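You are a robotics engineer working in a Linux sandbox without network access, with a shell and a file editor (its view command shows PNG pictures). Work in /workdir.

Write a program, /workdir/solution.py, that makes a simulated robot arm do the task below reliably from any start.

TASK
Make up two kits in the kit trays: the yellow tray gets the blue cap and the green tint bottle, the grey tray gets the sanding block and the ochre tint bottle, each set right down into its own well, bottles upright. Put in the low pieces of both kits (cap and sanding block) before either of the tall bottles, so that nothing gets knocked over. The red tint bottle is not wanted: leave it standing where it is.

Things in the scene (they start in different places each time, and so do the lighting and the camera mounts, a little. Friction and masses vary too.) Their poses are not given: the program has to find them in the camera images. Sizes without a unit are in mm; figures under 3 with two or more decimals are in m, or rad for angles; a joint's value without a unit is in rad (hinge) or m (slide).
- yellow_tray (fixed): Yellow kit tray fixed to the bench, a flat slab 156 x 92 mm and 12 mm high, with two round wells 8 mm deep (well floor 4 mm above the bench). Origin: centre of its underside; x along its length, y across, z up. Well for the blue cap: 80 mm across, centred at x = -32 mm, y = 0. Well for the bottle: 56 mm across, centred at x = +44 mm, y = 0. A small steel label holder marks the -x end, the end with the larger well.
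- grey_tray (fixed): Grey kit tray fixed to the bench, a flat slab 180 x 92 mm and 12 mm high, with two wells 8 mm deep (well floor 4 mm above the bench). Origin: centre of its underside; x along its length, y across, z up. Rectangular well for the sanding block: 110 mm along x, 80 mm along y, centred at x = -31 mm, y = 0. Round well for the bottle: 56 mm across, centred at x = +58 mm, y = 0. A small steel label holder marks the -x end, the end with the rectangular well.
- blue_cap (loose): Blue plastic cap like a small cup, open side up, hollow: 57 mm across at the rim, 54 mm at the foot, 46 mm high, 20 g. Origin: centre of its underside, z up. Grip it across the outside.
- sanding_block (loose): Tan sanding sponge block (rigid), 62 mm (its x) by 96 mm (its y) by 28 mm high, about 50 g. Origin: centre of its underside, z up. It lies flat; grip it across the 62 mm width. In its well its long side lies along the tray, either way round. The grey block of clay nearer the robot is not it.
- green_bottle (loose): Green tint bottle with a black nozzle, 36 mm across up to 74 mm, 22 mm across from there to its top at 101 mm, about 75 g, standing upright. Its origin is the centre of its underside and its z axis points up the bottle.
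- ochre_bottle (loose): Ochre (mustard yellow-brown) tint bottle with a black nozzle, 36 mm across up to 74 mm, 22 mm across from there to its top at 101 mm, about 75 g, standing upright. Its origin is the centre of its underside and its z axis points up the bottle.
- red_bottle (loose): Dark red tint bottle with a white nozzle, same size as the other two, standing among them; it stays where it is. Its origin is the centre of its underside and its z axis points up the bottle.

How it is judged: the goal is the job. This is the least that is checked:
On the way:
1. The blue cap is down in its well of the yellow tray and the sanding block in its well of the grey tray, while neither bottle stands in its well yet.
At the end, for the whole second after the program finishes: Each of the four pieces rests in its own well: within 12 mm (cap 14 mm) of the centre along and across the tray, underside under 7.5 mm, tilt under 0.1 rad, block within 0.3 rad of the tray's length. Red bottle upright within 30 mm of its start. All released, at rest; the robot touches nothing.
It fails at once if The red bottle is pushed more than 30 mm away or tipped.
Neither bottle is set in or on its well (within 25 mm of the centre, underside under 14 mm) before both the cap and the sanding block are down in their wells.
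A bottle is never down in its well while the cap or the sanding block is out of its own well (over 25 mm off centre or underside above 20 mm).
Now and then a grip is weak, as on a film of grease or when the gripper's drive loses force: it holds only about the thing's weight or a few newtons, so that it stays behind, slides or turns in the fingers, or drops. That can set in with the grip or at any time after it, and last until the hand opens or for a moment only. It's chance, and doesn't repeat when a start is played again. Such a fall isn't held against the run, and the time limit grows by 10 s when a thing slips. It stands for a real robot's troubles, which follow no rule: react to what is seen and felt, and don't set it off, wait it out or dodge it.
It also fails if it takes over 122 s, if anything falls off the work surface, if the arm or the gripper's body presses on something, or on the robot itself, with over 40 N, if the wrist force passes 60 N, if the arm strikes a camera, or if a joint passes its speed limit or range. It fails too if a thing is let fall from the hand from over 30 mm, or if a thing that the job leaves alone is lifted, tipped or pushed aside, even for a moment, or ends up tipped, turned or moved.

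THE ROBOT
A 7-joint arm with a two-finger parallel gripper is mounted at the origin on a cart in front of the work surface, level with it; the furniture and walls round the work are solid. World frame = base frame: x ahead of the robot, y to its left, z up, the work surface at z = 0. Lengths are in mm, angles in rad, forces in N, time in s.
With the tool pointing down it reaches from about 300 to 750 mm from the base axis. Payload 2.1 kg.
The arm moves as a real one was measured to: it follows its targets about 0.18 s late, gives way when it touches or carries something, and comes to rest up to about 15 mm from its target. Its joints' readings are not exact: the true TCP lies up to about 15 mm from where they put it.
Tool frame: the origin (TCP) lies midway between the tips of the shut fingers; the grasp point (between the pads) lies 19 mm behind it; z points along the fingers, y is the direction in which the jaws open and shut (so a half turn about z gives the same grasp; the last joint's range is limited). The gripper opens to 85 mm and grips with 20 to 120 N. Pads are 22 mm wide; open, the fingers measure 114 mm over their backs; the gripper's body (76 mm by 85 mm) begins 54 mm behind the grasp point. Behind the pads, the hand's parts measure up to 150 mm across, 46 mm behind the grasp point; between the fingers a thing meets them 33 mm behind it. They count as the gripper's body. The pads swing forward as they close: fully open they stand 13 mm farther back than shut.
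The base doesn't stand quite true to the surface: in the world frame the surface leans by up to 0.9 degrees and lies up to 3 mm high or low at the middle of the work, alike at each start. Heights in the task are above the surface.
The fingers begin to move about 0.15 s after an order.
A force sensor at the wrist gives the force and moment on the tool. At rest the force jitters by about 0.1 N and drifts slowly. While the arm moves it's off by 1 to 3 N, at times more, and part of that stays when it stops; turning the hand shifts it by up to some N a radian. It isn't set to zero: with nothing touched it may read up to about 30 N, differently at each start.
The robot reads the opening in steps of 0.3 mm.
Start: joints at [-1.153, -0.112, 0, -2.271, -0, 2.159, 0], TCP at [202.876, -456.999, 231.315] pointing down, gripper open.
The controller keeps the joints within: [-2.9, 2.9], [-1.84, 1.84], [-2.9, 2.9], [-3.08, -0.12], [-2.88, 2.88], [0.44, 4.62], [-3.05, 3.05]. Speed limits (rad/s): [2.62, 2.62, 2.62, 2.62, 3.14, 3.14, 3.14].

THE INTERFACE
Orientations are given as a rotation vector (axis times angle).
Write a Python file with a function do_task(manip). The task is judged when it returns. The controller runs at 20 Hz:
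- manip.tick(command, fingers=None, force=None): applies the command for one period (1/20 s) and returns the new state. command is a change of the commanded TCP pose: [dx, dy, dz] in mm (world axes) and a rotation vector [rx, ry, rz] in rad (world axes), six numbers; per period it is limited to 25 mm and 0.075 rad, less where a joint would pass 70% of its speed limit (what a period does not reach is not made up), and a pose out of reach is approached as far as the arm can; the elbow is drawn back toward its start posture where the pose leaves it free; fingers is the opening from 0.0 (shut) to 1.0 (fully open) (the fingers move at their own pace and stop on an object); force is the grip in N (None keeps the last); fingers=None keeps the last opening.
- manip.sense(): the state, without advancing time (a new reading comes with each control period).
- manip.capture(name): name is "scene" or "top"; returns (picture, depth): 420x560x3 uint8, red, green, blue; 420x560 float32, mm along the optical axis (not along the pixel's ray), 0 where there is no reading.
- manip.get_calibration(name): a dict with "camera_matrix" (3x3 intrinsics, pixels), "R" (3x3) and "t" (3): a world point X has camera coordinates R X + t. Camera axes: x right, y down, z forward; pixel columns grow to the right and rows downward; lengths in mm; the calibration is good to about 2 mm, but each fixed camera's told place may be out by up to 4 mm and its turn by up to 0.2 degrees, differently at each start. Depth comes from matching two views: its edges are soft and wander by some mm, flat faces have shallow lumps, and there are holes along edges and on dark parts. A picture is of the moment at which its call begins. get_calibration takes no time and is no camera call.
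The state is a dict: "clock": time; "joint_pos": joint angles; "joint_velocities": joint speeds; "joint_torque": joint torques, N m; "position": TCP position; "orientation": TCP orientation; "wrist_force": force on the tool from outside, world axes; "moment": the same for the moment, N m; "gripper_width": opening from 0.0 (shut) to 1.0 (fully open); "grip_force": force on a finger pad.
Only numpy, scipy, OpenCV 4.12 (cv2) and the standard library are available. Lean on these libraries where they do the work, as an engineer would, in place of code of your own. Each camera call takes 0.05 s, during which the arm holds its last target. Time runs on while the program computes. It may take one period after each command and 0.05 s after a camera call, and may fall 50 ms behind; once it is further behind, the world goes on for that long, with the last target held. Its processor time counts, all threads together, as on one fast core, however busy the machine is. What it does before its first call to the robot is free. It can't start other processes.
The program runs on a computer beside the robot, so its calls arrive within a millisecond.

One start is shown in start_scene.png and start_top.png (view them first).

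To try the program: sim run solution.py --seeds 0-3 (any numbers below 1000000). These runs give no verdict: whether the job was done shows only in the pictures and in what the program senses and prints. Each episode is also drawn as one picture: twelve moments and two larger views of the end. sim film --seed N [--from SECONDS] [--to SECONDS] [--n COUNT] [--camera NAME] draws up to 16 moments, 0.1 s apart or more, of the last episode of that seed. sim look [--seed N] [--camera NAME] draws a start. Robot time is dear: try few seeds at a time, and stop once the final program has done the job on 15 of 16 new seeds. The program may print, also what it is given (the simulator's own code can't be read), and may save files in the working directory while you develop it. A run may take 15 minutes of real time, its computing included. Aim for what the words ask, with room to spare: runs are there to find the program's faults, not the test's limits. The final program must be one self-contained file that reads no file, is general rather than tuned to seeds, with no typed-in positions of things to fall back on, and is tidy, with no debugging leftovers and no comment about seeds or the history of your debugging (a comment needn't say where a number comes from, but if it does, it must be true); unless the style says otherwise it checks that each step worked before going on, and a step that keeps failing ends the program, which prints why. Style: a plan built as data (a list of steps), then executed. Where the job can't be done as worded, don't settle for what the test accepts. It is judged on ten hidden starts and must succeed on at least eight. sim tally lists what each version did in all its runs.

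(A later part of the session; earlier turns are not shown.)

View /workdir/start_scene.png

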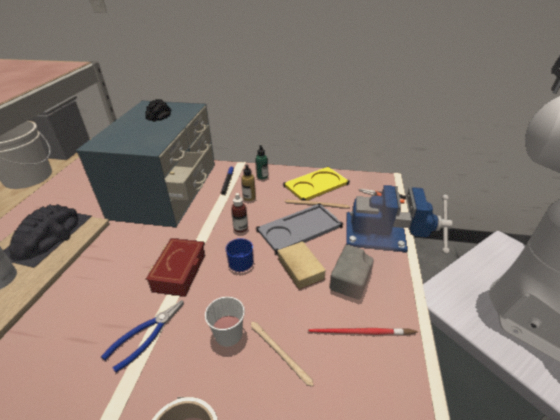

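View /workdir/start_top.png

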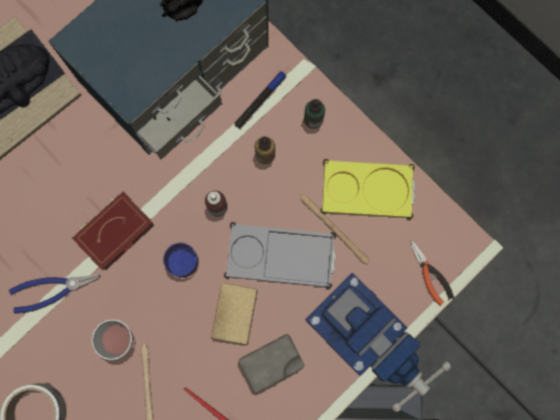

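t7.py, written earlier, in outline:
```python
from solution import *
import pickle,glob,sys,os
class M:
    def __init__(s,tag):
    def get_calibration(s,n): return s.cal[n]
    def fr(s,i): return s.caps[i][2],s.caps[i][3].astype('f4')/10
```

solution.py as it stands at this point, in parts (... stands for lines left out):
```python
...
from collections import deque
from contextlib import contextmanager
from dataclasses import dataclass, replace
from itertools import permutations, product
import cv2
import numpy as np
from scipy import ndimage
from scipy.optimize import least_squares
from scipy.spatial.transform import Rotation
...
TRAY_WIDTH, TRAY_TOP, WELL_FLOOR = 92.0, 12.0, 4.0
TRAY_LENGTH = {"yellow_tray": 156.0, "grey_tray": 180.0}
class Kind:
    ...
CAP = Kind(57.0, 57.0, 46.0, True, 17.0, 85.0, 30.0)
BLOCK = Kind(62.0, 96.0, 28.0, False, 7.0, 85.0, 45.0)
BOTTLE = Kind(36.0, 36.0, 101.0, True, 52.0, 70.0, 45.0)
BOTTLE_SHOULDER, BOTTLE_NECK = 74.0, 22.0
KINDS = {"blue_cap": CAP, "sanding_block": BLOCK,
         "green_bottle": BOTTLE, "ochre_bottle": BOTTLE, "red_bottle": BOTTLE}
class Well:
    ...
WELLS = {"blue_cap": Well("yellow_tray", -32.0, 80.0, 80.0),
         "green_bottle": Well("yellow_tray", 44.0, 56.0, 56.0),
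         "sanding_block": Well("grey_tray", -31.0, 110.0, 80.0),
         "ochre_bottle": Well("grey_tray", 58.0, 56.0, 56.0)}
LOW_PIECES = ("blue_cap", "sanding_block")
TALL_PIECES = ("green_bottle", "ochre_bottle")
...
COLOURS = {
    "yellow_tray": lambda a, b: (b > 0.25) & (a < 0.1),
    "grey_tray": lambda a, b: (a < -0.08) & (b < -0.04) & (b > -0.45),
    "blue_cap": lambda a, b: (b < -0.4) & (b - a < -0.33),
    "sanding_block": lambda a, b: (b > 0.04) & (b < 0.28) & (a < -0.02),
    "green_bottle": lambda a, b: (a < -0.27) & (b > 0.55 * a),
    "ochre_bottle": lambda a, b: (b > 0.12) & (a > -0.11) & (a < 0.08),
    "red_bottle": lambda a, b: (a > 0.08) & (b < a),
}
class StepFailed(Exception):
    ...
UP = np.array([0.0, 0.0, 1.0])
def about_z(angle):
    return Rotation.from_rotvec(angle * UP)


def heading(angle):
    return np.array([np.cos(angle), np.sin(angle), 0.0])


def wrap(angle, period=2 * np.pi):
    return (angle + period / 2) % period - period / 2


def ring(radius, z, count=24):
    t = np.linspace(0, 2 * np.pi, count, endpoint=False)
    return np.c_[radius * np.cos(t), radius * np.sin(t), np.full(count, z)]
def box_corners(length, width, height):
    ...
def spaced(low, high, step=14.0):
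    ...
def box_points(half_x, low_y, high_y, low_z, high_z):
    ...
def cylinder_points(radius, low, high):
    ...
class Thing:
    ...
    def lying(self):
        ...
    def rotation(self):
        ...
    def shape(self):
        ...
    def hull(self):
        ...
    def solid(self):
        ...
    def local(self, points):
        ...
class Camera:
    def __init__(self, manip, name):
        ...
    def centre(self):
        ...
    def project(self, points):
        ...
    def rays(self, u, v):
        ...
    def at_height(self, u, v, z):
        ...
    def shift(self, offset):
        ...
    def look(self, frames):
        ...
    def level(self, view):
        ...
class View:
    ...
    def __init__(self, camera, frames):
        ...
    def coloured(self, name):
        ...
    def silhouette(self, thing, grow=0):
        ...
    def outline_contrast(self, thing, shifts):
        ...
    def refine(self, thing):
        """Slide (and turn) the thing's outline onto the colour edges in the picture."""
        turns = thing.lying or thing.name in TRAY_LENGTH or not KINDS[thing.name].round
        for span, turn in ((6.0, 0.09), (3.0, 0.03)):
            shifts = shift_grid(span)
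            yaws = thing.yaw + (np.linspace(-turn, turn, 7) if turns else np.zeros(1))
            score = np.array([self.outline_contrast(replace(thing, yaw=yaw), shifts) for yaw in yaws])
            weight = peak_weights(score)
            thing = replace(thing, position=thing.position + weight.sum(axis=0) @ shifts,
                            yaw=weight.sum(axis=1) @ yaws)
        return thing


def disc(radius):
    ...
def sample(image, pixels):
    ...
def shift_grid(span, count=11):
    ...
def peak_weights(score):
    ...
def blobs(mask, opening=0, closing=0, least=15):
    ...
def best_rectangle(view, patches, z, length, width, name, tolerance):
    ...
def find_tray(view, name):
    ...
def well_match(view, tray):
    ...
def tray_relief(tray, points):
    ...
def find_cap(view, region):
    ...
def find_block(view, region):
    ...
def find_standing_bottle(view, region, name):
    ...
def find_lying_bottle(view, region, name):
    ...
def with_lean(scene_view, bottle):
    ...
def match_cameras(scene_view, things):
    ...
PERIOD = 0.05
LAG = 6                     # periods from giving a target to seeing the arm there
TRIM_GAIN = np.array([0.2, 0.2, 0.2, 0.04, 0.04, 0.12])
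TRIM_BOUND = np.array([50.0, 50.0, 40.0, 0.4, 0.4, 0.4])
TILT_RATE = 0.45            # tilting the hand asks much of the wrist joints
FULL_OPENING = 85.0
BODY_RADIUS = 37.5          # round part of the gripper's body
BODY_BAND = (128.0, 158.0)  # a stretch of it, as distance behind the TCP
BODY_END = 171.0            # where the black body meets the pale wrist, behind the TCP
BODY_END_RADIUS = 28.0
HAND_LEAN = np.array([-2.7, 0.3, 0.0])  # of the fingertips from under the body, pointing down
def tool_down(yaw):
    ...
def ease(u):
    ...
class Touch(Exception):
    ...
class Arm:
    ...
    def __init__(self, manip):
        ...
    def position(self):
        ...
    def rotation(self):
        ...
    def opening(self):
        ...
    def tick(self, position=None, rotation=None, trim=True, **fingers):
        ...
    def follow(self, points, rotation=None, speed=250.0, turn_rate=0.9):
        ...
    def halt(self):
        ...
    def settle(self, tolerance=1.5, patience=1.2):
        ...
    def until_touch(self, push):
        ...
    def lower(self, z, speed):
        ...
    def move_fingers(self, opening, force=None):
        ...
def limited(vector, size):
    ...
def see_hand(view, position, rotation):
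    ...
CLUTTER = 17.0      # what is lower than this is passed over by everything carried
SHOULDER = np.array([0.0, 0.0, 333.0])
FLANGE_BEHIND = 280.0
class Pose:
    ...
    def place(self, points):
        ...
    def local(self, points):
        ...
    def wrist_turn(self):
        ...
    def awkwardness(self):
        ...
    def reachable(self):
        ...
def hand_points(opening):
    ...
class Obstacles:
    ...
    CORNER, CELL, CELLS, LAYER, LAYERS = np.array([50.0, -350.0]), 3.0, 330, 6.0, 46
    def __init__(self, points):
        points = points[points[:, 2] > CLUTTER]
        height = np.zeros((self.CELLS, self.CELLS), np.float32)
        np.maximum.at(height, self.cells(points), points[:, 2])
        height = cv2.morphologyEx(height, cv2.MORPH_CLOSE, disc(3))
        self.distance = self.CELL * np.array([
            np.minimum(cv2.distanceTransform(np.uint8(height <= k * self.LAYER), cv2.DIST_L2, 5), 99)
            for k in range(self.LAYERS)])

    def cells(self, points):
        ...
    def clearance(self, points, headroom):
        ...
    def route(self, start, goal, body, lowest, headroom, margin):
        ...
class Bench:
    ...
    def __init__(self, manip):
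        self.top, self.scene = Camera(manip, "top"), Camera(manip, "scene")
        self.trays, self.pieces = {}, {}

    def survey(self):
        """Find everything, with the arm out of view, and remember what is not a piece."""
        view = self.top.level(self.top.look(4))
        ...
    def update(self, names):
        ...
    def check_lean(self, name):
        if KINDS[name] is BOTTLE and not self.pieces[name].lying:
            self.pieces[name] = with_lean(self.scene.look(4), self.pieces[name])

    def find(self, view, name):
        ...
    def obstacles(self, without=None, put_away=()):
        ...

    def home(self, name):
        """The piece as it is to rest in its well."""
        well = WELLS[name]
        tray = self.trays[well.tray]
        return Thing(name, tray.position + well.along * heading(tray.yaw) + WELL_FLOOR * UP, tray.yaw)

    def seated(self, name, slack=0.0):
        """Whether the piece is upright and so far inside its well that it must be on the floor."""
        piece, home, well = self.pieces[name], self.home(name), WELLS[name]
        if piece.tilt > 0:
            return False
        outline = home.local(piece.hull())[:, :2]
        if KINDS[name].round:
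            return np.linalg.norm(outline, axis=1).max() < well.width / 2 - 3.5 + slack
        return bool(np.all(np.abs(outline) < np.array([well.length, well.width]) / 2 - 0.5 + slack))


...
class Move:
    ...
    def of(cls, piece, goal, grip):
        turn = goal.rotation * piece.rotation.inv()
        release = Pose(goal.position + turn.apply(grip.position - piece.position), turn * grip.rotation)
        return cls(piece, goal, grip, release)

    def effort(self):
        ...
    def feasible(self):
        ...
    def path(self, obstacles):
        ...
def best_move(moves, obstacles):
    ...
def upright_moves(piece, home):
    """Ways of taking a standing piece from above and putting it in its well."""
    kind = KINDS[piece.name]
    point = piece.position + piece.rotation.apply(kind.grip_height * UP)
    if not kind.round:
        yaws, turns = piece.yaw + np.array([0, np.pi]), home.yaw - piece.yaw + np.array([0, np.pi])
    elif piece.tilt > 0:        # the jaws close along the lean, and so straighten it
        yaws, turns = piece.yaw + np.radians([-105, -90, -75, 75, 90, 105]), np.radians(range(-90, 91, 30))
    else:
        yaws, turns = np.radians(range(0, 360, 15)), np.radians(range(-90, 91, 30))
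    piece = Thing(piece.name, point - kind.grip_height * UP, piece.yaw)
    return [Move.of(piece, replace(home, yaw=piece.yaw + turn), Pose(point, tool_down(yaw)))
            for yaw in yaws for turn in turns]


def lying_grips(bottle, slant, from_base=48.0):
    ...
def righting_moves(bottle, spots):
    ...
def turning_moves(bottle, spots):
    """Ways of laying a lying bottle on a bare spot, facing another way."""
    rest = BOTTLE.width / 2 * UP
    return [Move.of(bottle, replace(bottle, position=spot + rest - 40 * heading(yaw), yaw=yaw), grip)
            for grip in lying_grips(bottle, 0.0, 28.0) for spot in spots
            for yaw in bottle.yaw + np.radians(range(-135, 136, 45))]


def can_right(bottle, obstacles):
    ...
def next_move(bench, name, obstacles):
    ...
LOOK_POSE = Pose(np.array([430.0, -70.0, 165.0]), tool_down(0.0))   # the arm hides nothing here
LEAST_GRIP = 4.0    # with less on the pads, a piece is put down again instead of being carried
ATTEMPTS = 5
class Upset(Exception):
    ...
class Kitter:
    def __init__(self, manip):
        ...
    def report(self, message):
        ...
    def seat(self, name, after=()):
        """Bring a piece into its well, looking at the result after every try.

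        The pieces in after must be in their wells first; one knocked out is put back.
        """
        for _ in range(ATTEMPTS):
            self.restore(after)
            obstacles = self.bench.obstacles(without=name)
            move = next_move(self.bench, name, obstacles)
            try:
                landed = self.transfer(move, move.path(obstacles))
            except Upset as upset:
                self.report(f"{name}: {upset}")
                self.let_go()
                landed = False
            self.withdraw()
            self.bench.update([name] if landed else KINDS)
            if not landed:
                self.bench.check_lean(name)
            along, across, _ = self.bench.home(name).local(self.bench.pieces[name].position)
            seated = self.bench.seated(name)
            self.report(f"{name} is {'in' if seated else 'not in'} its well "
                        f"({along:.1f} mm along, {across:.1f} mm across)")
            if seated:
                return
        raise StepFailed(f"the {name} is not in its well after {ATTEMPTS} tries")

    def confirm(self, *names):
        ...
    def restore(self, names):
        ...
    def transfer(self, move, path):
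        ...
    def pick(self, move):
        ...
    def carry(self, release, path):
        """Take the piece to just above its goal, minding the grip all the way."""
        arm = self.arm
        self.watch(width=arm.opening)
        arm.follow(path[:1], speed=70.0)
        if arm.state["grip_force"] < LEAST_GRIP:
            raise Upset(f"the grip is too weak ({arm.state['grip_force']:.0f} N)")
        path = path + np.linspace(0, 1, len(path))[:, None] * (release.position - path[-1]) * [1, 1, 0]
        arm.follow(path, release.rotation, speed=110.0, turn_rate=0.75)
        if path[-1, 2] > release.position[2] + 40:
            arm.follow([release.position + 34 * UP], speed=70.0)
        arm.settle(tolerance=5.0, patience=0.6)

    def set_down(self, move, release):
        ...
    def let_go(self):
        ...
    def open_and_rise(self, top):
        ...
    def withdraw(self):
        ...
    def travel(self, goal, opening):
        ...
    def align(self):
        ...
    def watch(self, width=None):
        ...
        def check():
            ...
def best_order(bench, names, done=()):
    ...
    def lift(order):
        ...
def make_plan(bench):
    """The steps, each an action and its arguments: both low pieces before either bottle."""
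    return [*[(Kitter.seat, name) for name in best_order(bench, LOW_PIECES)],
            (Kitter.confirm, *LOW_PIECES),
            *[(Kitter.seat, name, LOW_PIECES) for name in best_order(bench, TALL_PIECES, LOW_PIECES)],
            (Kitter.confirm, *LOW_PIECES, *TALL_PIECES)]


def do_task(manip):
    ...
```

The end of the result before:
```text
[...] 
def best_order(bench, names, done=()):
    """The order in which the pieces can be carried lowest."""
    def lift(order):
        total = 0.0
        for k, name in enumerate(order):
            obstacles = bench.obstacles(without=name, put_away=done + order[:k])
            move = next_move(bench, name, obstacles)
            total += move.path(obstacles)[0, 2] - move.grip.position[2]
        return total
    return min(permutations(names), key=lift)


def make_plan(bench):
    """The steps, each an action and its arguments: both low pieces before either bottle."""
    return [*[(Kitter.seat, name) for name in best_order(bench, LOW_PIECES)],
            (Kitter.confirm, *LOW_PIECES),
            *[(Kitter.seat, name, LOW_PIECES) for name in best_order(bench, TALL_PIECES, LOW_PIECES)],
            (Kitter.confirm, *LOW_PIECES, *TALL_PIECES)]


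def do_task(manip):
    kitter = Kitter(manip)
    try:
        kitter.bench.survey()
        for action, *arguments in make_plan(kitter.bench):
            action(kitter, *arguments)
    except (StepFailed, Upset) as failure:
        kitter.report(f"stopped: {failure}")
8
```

```bash
cd /workdir; python3 - <<'E'
exec(open('ed.py').read())
rep('''def wrap(angle, period=2 * np.pi):
    return (angle + period / 2) % period - period / 2''','''def wrap(angle):
    return (angle + np.pi) % (2 * np.pi) - np.pi''')
rep('''        if KINDS[name] is BOTTLE and not self.pieces[name].lying:
            self.pieces[name] = with_lean(self.scene.look(4), self.pieces[name])
''','''        """A bottle that has come down on a tray may be standing askew on a rim."""
        piece = self.pieces[name]
        if KINDS[name] is BOTTLE and not piece.lying and piece.position[2] > 0:
            self.pieces[name] = with_lean(self.scene.look(4), piece)
''')
rep("seated = self.bench.seated(name)","seated = self.bench.seated(name, slack=0.0 if landed else -1.5)")
rep("def seated(self, name, slack=0.0)","def seated(self, name, slack)")
rep('''            score = np.array([self.outline_contrast(replace(thing, yaw=yaw), shifts) for yaw in yaws])
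            weight = peak_weights(score)
''','''            weight = peak_weights(np.array([self.outline_contrast(replace(thing, yaw=yaw), shifts)
                                            for yaw in yaws]))
''')
rep('''        release = Pose(goal.position + turn.apply(grip.position - piece.position), turn * grip.rotation)
        return cls(piece, goal, grip, release)
''','''        point = goal.position + turn.apply(grip.position - piece.position)
        return cls(piece, goal, grip, Pose(point, turn * grip.rotation))
''')
between("    if not kind.round:\n        yaws, turns","    piece = Thing(piece.name, point",'''    yaws, turns = np.radians(range(0, 360, 15)), np.radians(range(-90, 91, 30))
    if not kind.round:
        yaws, turns = piece.yaw + np.array([0, np.pi]), home.yaw - piece.yaw + np.array([0, np.pi])
    elif piece.tilt > 0:        # the jaws close along the lean, and so straighten it
        yaws = piece.yaw + np.radians([-105, -90, -75, 75, 90, 105])
''')
rep('''    return [Move.of(bottle, replace(bottle, position=spot + rest - 40 * heading(yaw), yaw=yaw), grip)
''','''    return [Move.of(bottle, Thing(bottle.name, spot + rest - 40 * heading(yaw), yaw, np.pi / 2), grip)
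''')
rep('''    rest = BOTTLE.width / 2 * UP
    return [Move.of(bottle, Thing(bottle.name, spot + rest - 40 * heading(yaw), yaw, np.pi / 2), grip)
            for grip in lying_grips(bottle, 0.0, 28.0) for spot in spots
            for yaw in bottle.yaw + np.radians(range(-135, 136, 45))]
''','''    goals = [replace(bottle, position=spot + BOTTLE.width / 2 * UP - 40 * heading(yaw), yaw=yaw)
             for spot in spots for yaw in bottle.yaw + np.radians(range(-135, 136, 45))]
    return [Move.of(bottle, goal, grip)
            for grip in lying_grips(bottle, 0.0, from_base=28.0) for goal in goals]
''')
rep('''        path = path + np.linspace(0, 1, len(path))[:, None] * (release.position - path[-1]) * [1, 1, 0]
''','''        path = path + np.linspace(np.zeros(3), (release.position - path[-1]) * [1, 1, 0], len(path))
''')
rep('''    return [*[(Kitter.seat, name) for name in best_order(bench, LOW_PIECES)],
            (Kitter.confirm, *LOW_PIECES),
            *[(Kitter.seat, name, LOW_PIECES) for name in best_order(bench, TALL_PIECES, LOW_PIECES)],
            (Kitter.confirm, *LOW_PIECES, *TALL_PIECES)]
''','''    low = best_order(bench, LOW_PIECES)
    tall = best_order(bench, TALL_PIECES, done=low)
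    return [(Kitter.seat, low[0]),
            (Kitter.seat, low[1]),
            (Kitter.confirm, *low),
            (Kitter.seat, tall[0], low),
            (Kitter.seat, tall[1], low),
            (Kitter.confirm, *low, *tall)]
''')
rep('''        return Thing(name, tray.position + well.along * heading(tray.yaw) + WELL_FLOOR * UP, tray.yaw)
''','''        centre = tray.position + well.along * heading(tray.yaw)
        return Thing(name, centre + WELL_FLOOR * UP, tray.yaw)
''')
rep('''            np.minimum(cv2.distanceTransform(np.uint8(height <= k * self.LAYER), cv2.DIST_L2, 5), 99)
            for k in range(self.LAYERS)])
''','''            cv2.distanceTransform(np.uint8(height <= k * self.LAYER), cv2.DIST_L2, 5).clip(max=99)
            for k in range(self.LAYERS)])
''')
rep('''        self.trays, self.pieces = {}, {}
''','''        self.trays, self.pieces = {}, {}
        self.clutter = None     # points on everything tall that is not a piece
        self.free = None        # the top camera's pixels that show no such clutter
        self.spots = None       # bare places where a bottle can be put down
''')
save()
E
awk 'length>100' solution.py; sed -n 365,560p solution.py;  sim run solution.py --seeds 100-103
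```

```text
    for blob in blobs((view.height > 52) & region, closing=3, least=60):
        points = view.points[blob]
        points = points[points[:, 2] > 52]
        if np.ptp(points[:, :2], axis=0).max() > 1.6 * BOTTLE.width:
            continue
        bottle = Thing(name, np.r_[points[:, :2].mean(axis=0), 0.0])
        inside = view.silhouette(bottle) & ~(view.height < 30)
        votes = {other: np.count_nonzero(view.coloured(other) & inside)
                 for other, kind in KINDS.items() if kind is BOTTLE}
        if votes[name] > most and votes[name] == max(votes.values()):
            best, most = bottle, votes[name]
    return best


def find_lying_bottle(view, region, name):
    """The raised patch with most of the bottle's colour, taken as a bottle on its side."""
    colour = view.coloured(name)
    patches = blobs((view.height > 21) & region, opening=2, closing=2, least=200)
    blob = max(patches, key=lambda patch: colour[patch].sum(), default=None)
    if blob is None or colour[blob].sum() < 20:
        raise StepFailed(f"cannot find the {name}")
    radius = BOTTLE.width / 2
    z = np.clip(np.nanpercentile(view.height[blob], 88) - radius, radius, radius + TRAY_TOP)
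    centre, yaw = best_rectangle(view, [blob], z, BOTTLE.height - 12, BOTTLE.width, name, 32)
    along = (view.camera.at_height(blob[1], blob[0], z) - centre) @ heading(yaw)
    if along.mean() > 0:        # the bulk lies toward the base
        yaw, along = yaw + np.pi, -along
    return view.refine(Thing(name, centre + along.min() * heading(yaw) + z * UP, yaw, np.pi / 2))


def with_lean(scene_view, bottle):
    """The bottle with its lean, if the side view shows that it does not stand straight."""
    points = scene_view.points[np.isfinite(scene_view.height)] - bottle.position
    toward = (scene_view.camera.centre - bottle.position)[:2]
    points = points[(np.hypot(points[:, 0], points[:, 1]) < 30) & (points[:, 2] > 17)
                    & (points[:, 2] < BOTTLE_SHOULDER - 10)
                    & (points[:, :2] @ toward > -4 * np.linalg.norm(toward))]
    if len(points) < 130 or np.ptp(np.percentile(points[:, 2], [10, 90])) < 30:
        return bottle
    fit = least_squares(
        lambda p: np.linalg.norm(points[:, :2] - p[:2] - p[2:] * points[:, 2:], axis=1)
        - BOTTLE.width / 2, np.zeros(4), loss="soft_l1", x_scale=[1, 1, 0.02, 0.02]).x
    lean = np.hypot(*fit[2:])
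    if lean < 0.15:
        return bottle
    return Thing(bottle.name, bottle.position + [*fit[:2], 0], np.arctan2(fit[3], fit[2]), lean)


def match_cameras(scene_view, things):
    """The shift that puts things found by the top camera where the scene camera sees them."""
    total = np.zeros(3)
    for span in (15.0, 5.0):
        shifts = total + shift_grid(span)
        total = peak_weights(sum(scene_view.outline_contrast(t, shifts) for t in things)) @ shifts
    return total


# ---------------------------------------------------------------- the arm

PERIOD = 0.05
LAG = 6                     # periods from giving a target to seeing the arm there
TRIM_GAIN = np.array([0.2, 0.2, 0.2, 0.04, 0.04, 0.12])
TRIM_BOUND = np.array([50.0, 50.0, 40.0, 0.4, 0.4, 0.4])
TILT_RATE = 0.45            # tilting the hand asks much of the wrist joints
FULL_OPENING = 85.0
BODY_RADIUS = 37.5          # round part of the gripper's body
BODY_BAND = (128.0, 158.0)  # a stretch of it, as distance behind the TCP
BODY_END = 171.0            # where the black body meets the pale wrist, behind the TCP
BODY_END_RADIUS = 28.0
HAND_LEAN = np.array([-2.7, 0.3, 0.0])  # of the fingertips from under the body, pointing down


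def tool_down(yaw):
    return about_z(yaw) * Rotation.from_rotvec([np.pi, 0, 0])


def ease(u):
    return u * u * (3 - 2 * u)


class Touch(Exception):
    """The hand, or what it holds, has met something below it."""


class Arm:
    """Steers the TCP in the bench frame, trimming away sag and friction."""

    def __init__(self, manip):
        self.manip = manip
        self.state = manip.sense()
        self.offset = np.zeros(3)       # true TCP less reported TCP, as last seen
        self.target, self.target_rotation = self.position, self.rotation
        self.sent, self.sent_rotation = self.target, self.target_rotation
        self.error, self.trim = np.zeros(6), np.zeros(6)
        self.recent = deque([(self.target, self.target_rotation)] * LAG, maxlen=LAG)
        self.watch = None               # called after every period
        self.push_limit, self.touched = np.inf, False

    @property
    def position(self):
        return self.state["position"] + self.offset

    @property
    def rotation(self):
        return Rotation.from_rotvec(self.state["orientation"])

    @property
    def opening(self):
        return self.state["gripper_width"] * FULL_OPENING

    def tick(self, position=None, rotation=None, trim=True, **fingers):
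        """One period toward the given pose. Without trim the arm is left to give way."""
        if position is not None:
            self.target = position
        if rotation is not None:
            self.target_rotation = rotation
        wanted = self.target - self.offset + self.trim[:3] + 0.5 * self.error[:3]
        wanted_rotation = Rotation.from_rotvec(self.trim[3:]) * self.target_rotation
        move = limited(wanted - self.sent, 24.0)
        turn = limited((wanted_rotation * self.sent_rotation.inv()).as_rotvec(), 0.072)
        self.state = self.manip.tick(np.r_[move, turn], **fingers)
        self.sent = self.sent + move
        self.sent_rotation = Rotation.from_rotvec(turn) * self.sent_rotation

        # The arm runs some periods behind, so it is compared with where it was sent then.
        self.recent.append((self.target - self.offset, self.target_rotation))
        due, due_rotation = self.recent[0]
        if trim:
            twist = (due_rotation * self.rotation.inv()).as_rotvec()
            self.error = np.r_[limited(due - self.state["position"], 3.0), limited(twist, 0.03)]
            gross = np.r_[np.zeros(3), limited(twist - self.error[3:], 0.05)]
            self.trim = np.clip(self.trim + TRIM_GAIN * self.error + 0.12 * gross,
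                                -TRIM_BOUND, TRIM_BOUND)
        if self.state["wrist_force"][2] > self.push_limit:
            raise Touch
        if self.watch:
            self.watch()

    def follow(self, points, rotation=None, speed=250.0, turn_rate=0.9):
        """Run through the points, starting and stopping smoothly, turning evenly on the way."""
        points = np.vstack([self.target, points])
        start = self.target_rotation
        turn = np.zeros(3) if rotation is None else (rotation * start.inv()).as_rotvec()
        run = np.r_[0, np.cumsum(np.linalg.norm(np.diff(points, axis=0), axis=1) + 1e-6)]
        duration = max(run[-1] / speed, np.sqrt(run[-1] / 200), np.linalg.norm(turn) / turn_rate,
                       np.linalg.norm(turn[:2]) / TILT_RATE)
        count = int(duration / PERIOD) + 1
        for u in ease(np.arange(1, count + 1) / count):
            self.tick(np.array([np.interp(u * run[-1], run, axis) for axis in points.T]),
                      Rotation.from_rotvec(u * turn) * start)

    def halt(self):
        """Take the pose the arm has now as its target."""
        self.target, self.target_rotation = self.position, self.rotation
        self.recent.extend([(self.target - self.offset, self.target_rotation)] * LAG)

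    def settle(self, tolerance=1.5, patience=1.2):
        for _ in range(int(patience / PERIOD)):
            before = self.position
            self.tick()
            twist = (self.target_rotation * self.rotation.inv()).magnitude()
            if (np.linalg.norm(self.target - self.position) < tolerance and twist < tolerance / 60
                    and np.linalg.norm(self.position - before) < tolerance / 4):
                return

    @contextmanager
    def until_touch(self, push):
        """Break off the enclosed motions at a push from below; touched tells if there was one."""
        self.push_limit, self.touched = self.state["wrist_force"][2] + push, False
        try:
            yield
        except Touch:
            self.touched = True
            self.halt()
        finally:
            self.push_limit = np.inf

    def lower(self, z, speed):
        """Go straight down to z at a steady pace."""
        pace = 0.0
        while (gap := self.target[2] - z) > 1e-6:
            pace = min(pace + 15, speed, 18 + 5 * gap)
            self.tick(self.target - UP * min(gap, pace * PERIOD))
        for _ in range(LAG):
            self.tick()

    def move_fingers(self, opening, force=None):
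        """Drive the fingers toward an opening and wait until they stand."""
        widths = deque(maxlen=3)
        for count in range(40):
            self.tick(trim=False, fingers=min(opening / FULL_OPENING, 1.0), force=force)
            widths.append(self.opening)
            if count >= 6 and np.ptp(widths) < 0.4:
                return


seed 100: ran (32.99 s, 1.29 s of it while the program computed)
  peaks (forces smoothed over 0.04 s; joint_speed as a share of its limit): {'wrist_N': 7.48, 'joint_speed': 0.34}
  printed:
     18.4 s  sanding_block is in its well (-1.1 mm along, -3.7 mm across)
     31.5 s  stopped: cannot find the blue_cap
seed 101: ran (64.78 s, 1.62 s of it while the program computed)
  peaks (forces smoothed over 0.04 s; joint_speed as a share of its limit): {'wrist_N': 9.92, 'joint_speed': 0.42}
  printed:
     20.4 s  blue_cap is in its well (0.2 mm along, 0.1 mm across)
     34.6 s  sanding_block is in its well (-0.0 mm along, -2.3 mm across)
     34.6 s  confirmed: blue_cap, sanding_block
     49.5 s  green_bottle is in its well (3.3 mm along, -1.6 mm across)
     63.2 s  ochre_bottle is in its well (-0.1 mm along, -3.3 mm across)
     63.2 s  confirmed: blue_cap, sanding_block, green_bottle, ochre_bottle
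seed 102: ran (35.98 s, 1.27 s of it while the program computed)
  peaks (forces smoothed over 0.04 s; joint_speed as a share of its limit): {'wrist_N': 8.85, 'joint_speed': 0.4}
  printed:
     19.8 s  sanding_block is in its well (-0.5 mm along, 1.1 mm across)
     34.5 s  stopped: cannot find the blue_cap
seed 103: ran (64.67 s, 1.52 s of it while the program computed)
  peaks (forces smoothed over 0.04 s; joint_speed as a share of its limit): {'wrist_N': 8.32, 'joint_speed': 0.52}
  printed:
     18.8 s  blue_cap is in its well (0.2 mm along, -3.5 mm across)
     33.8 s  sanding_block is in its well (2.9 mm along, 0.9 mm across)
     33.8 s  confirmed: blue_cap, sanding_block
     48.5 s  green_bottle is in its well (3.1 mm along, -2.2 mm across)
     63.1 s  ochre_bottle is in its well (0.1 mm along, -5.4 mm across)
     63.1 s  confirmed: blue_cap, sanding_block, green_bottle, ochre_bottle
seed 100 drawn, picture: /workdir/pics/film_50_100.png
seed 101 drawn, picture: /workdir/pics/film_50_101.png
seed 102 drawn, picture: /workdir/pics/film_50_102.png
seed 103 drawn, picture: /workdir/pics/film_50_103.png
4 run
```

View /workdir/pics/film_50_100.png

```bash
cd /workdir; rm -f logs/*_c*.pkl; sim run dev.py --seeds 102; cat > t10.py <<'E'
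from t7 import *
f=glob.glob('logs/*_c2.pkl')[0];m=M(f[:-7]);B=Bench(m);B.survey();v=View(B.top,[m.fr(j) for j in (-3,-2,-1)])
o=[v.frames[0][0][...,::-1],np.dstack([v.coloured('blue_cap')*255,B.free*100,(v.height>135)*255]).astype('u1'),cv2.applyColorMap(np.clip(128+(v.chroma[...,1]-v.chroma[...,0])*200,0,255).astype('u1'),cv2.COLORMAP_TURBO)]
cv2.imwrite('pics/g.png',cv2.resize(np.hstack([x[130:330,220:420] for x in o]),None,fx=3,fy=3,interpolation=cv2.INTER_NEAREST))
for b in blobs(v.coloured('blue_cap')&B.free,opening=0,closing=2): print(len(b[0]),np.ptp(b[0]),np.ptp(b[1]))
u,w=B.top.project(B.home('blue_cap').position+UP*20).astype(int);print(v.chroma[w,u-20:u+20:2].T.round(2).tolist())
E
python3 t10.py
```

View /workdir/pics/g.png

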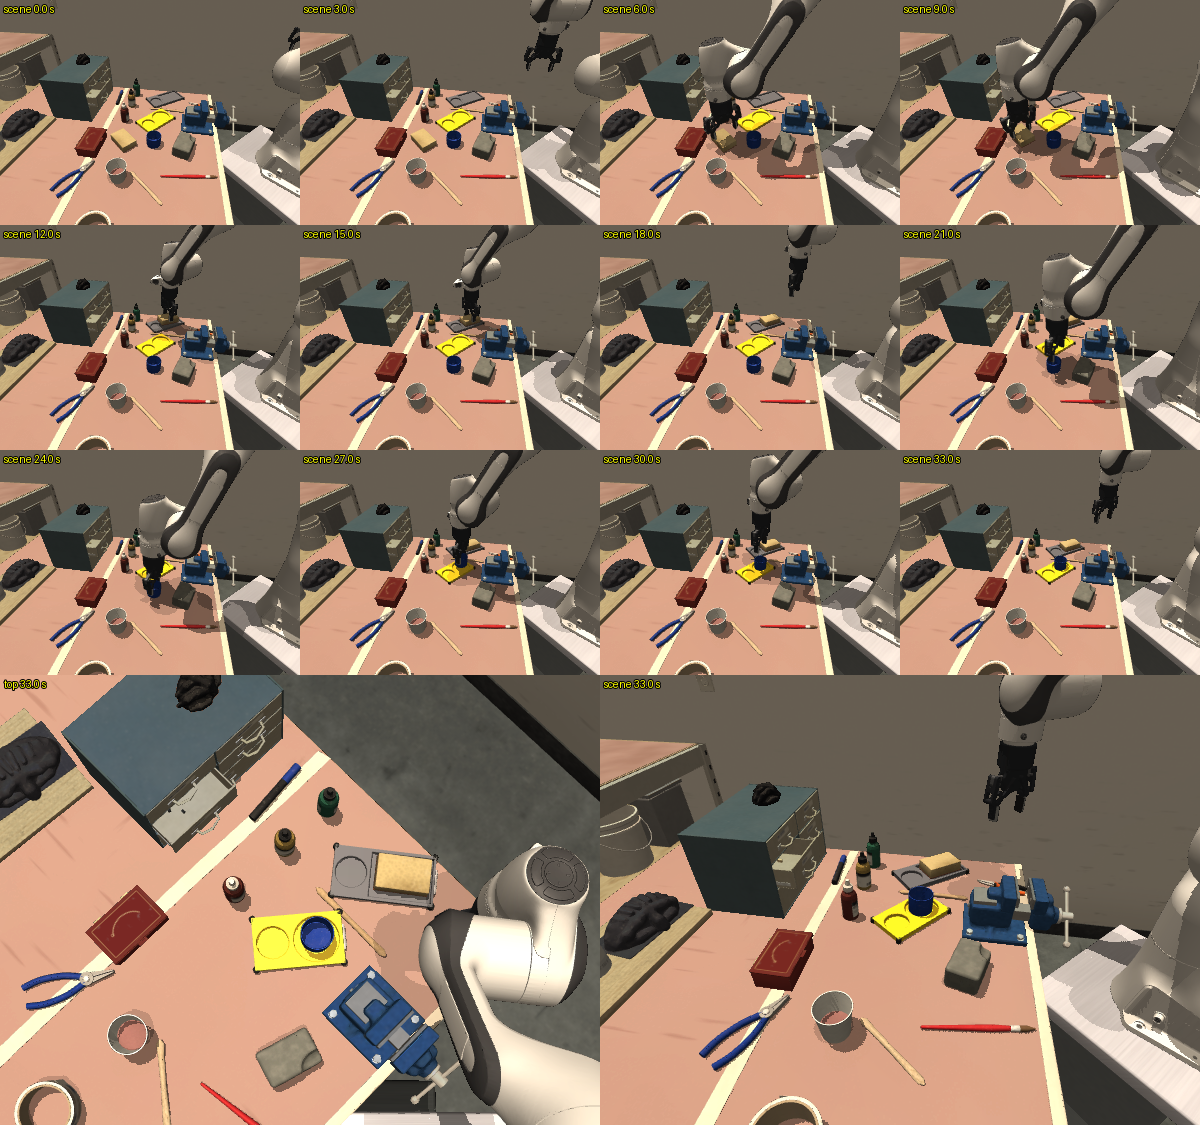

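```text
seed 102: ran (44.63 s, 1.72 s of it while the program computed)
  peaks (forces smoothed over 0.04 s; joint_speed as a share of its limit): {'wrist_N': 9.41, 'joint_speed': 0.4}
  printed:
      9.8 s  sanding_block: the grip is too weak (3 N)
     13.0 s  sanding_block is not in its well (260.3 mm along, 221.4 mm across)
     28.1 s  sanding_block is in its well (-1.9 mm along, 0.8 mm across)
     43.0 s  blue_cap is in its well (-1.9 mm along, -2.0 mm across)
     43.0 s  stopped: cannot find the blue_cap
    logs/r263.1
seed 102 drawn, picture: /workdir/pics/film_51_102.png
1 run
143 18 16
572 28 27
292 17 54
279 25 53
[[-0.07999999821186066, -0.10999999940395355, -0.10000000149011612, -0.10999999940395355, -0.15000000596046448, -0.12999999523162842, -0.15000000596046448, -0.27000001072883606, -0.28999999165534973, -0.30000001192092896, -0.30000001192092896, -0.3100000023841858, -0.3199999928474426, -0.3199999928474426, -0.3100000023841858, -0.3199999928474426, -0.33000001311302185, -0.33000001311302185, -0.2800000011920929, -0.1599999964237213], [0.6000000238418579, 0.5799999833106995, 0.5799999833106995, 0.2199999988079071, -0.3799999952316284, -0.3400000035762787, -0.4099999964237213, -0.7400000095367432, -0.7900000214576721, -0.7799999713897705, -0.800000011920929, -0.8199999928474426, -0.8199999928474426, -0.8199999928474426, -0.8199999928474426, -0.8299999833106995, -0.8299999833106995, -0.8299999833106995, -0.75, -0.36000001430511475]]
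```

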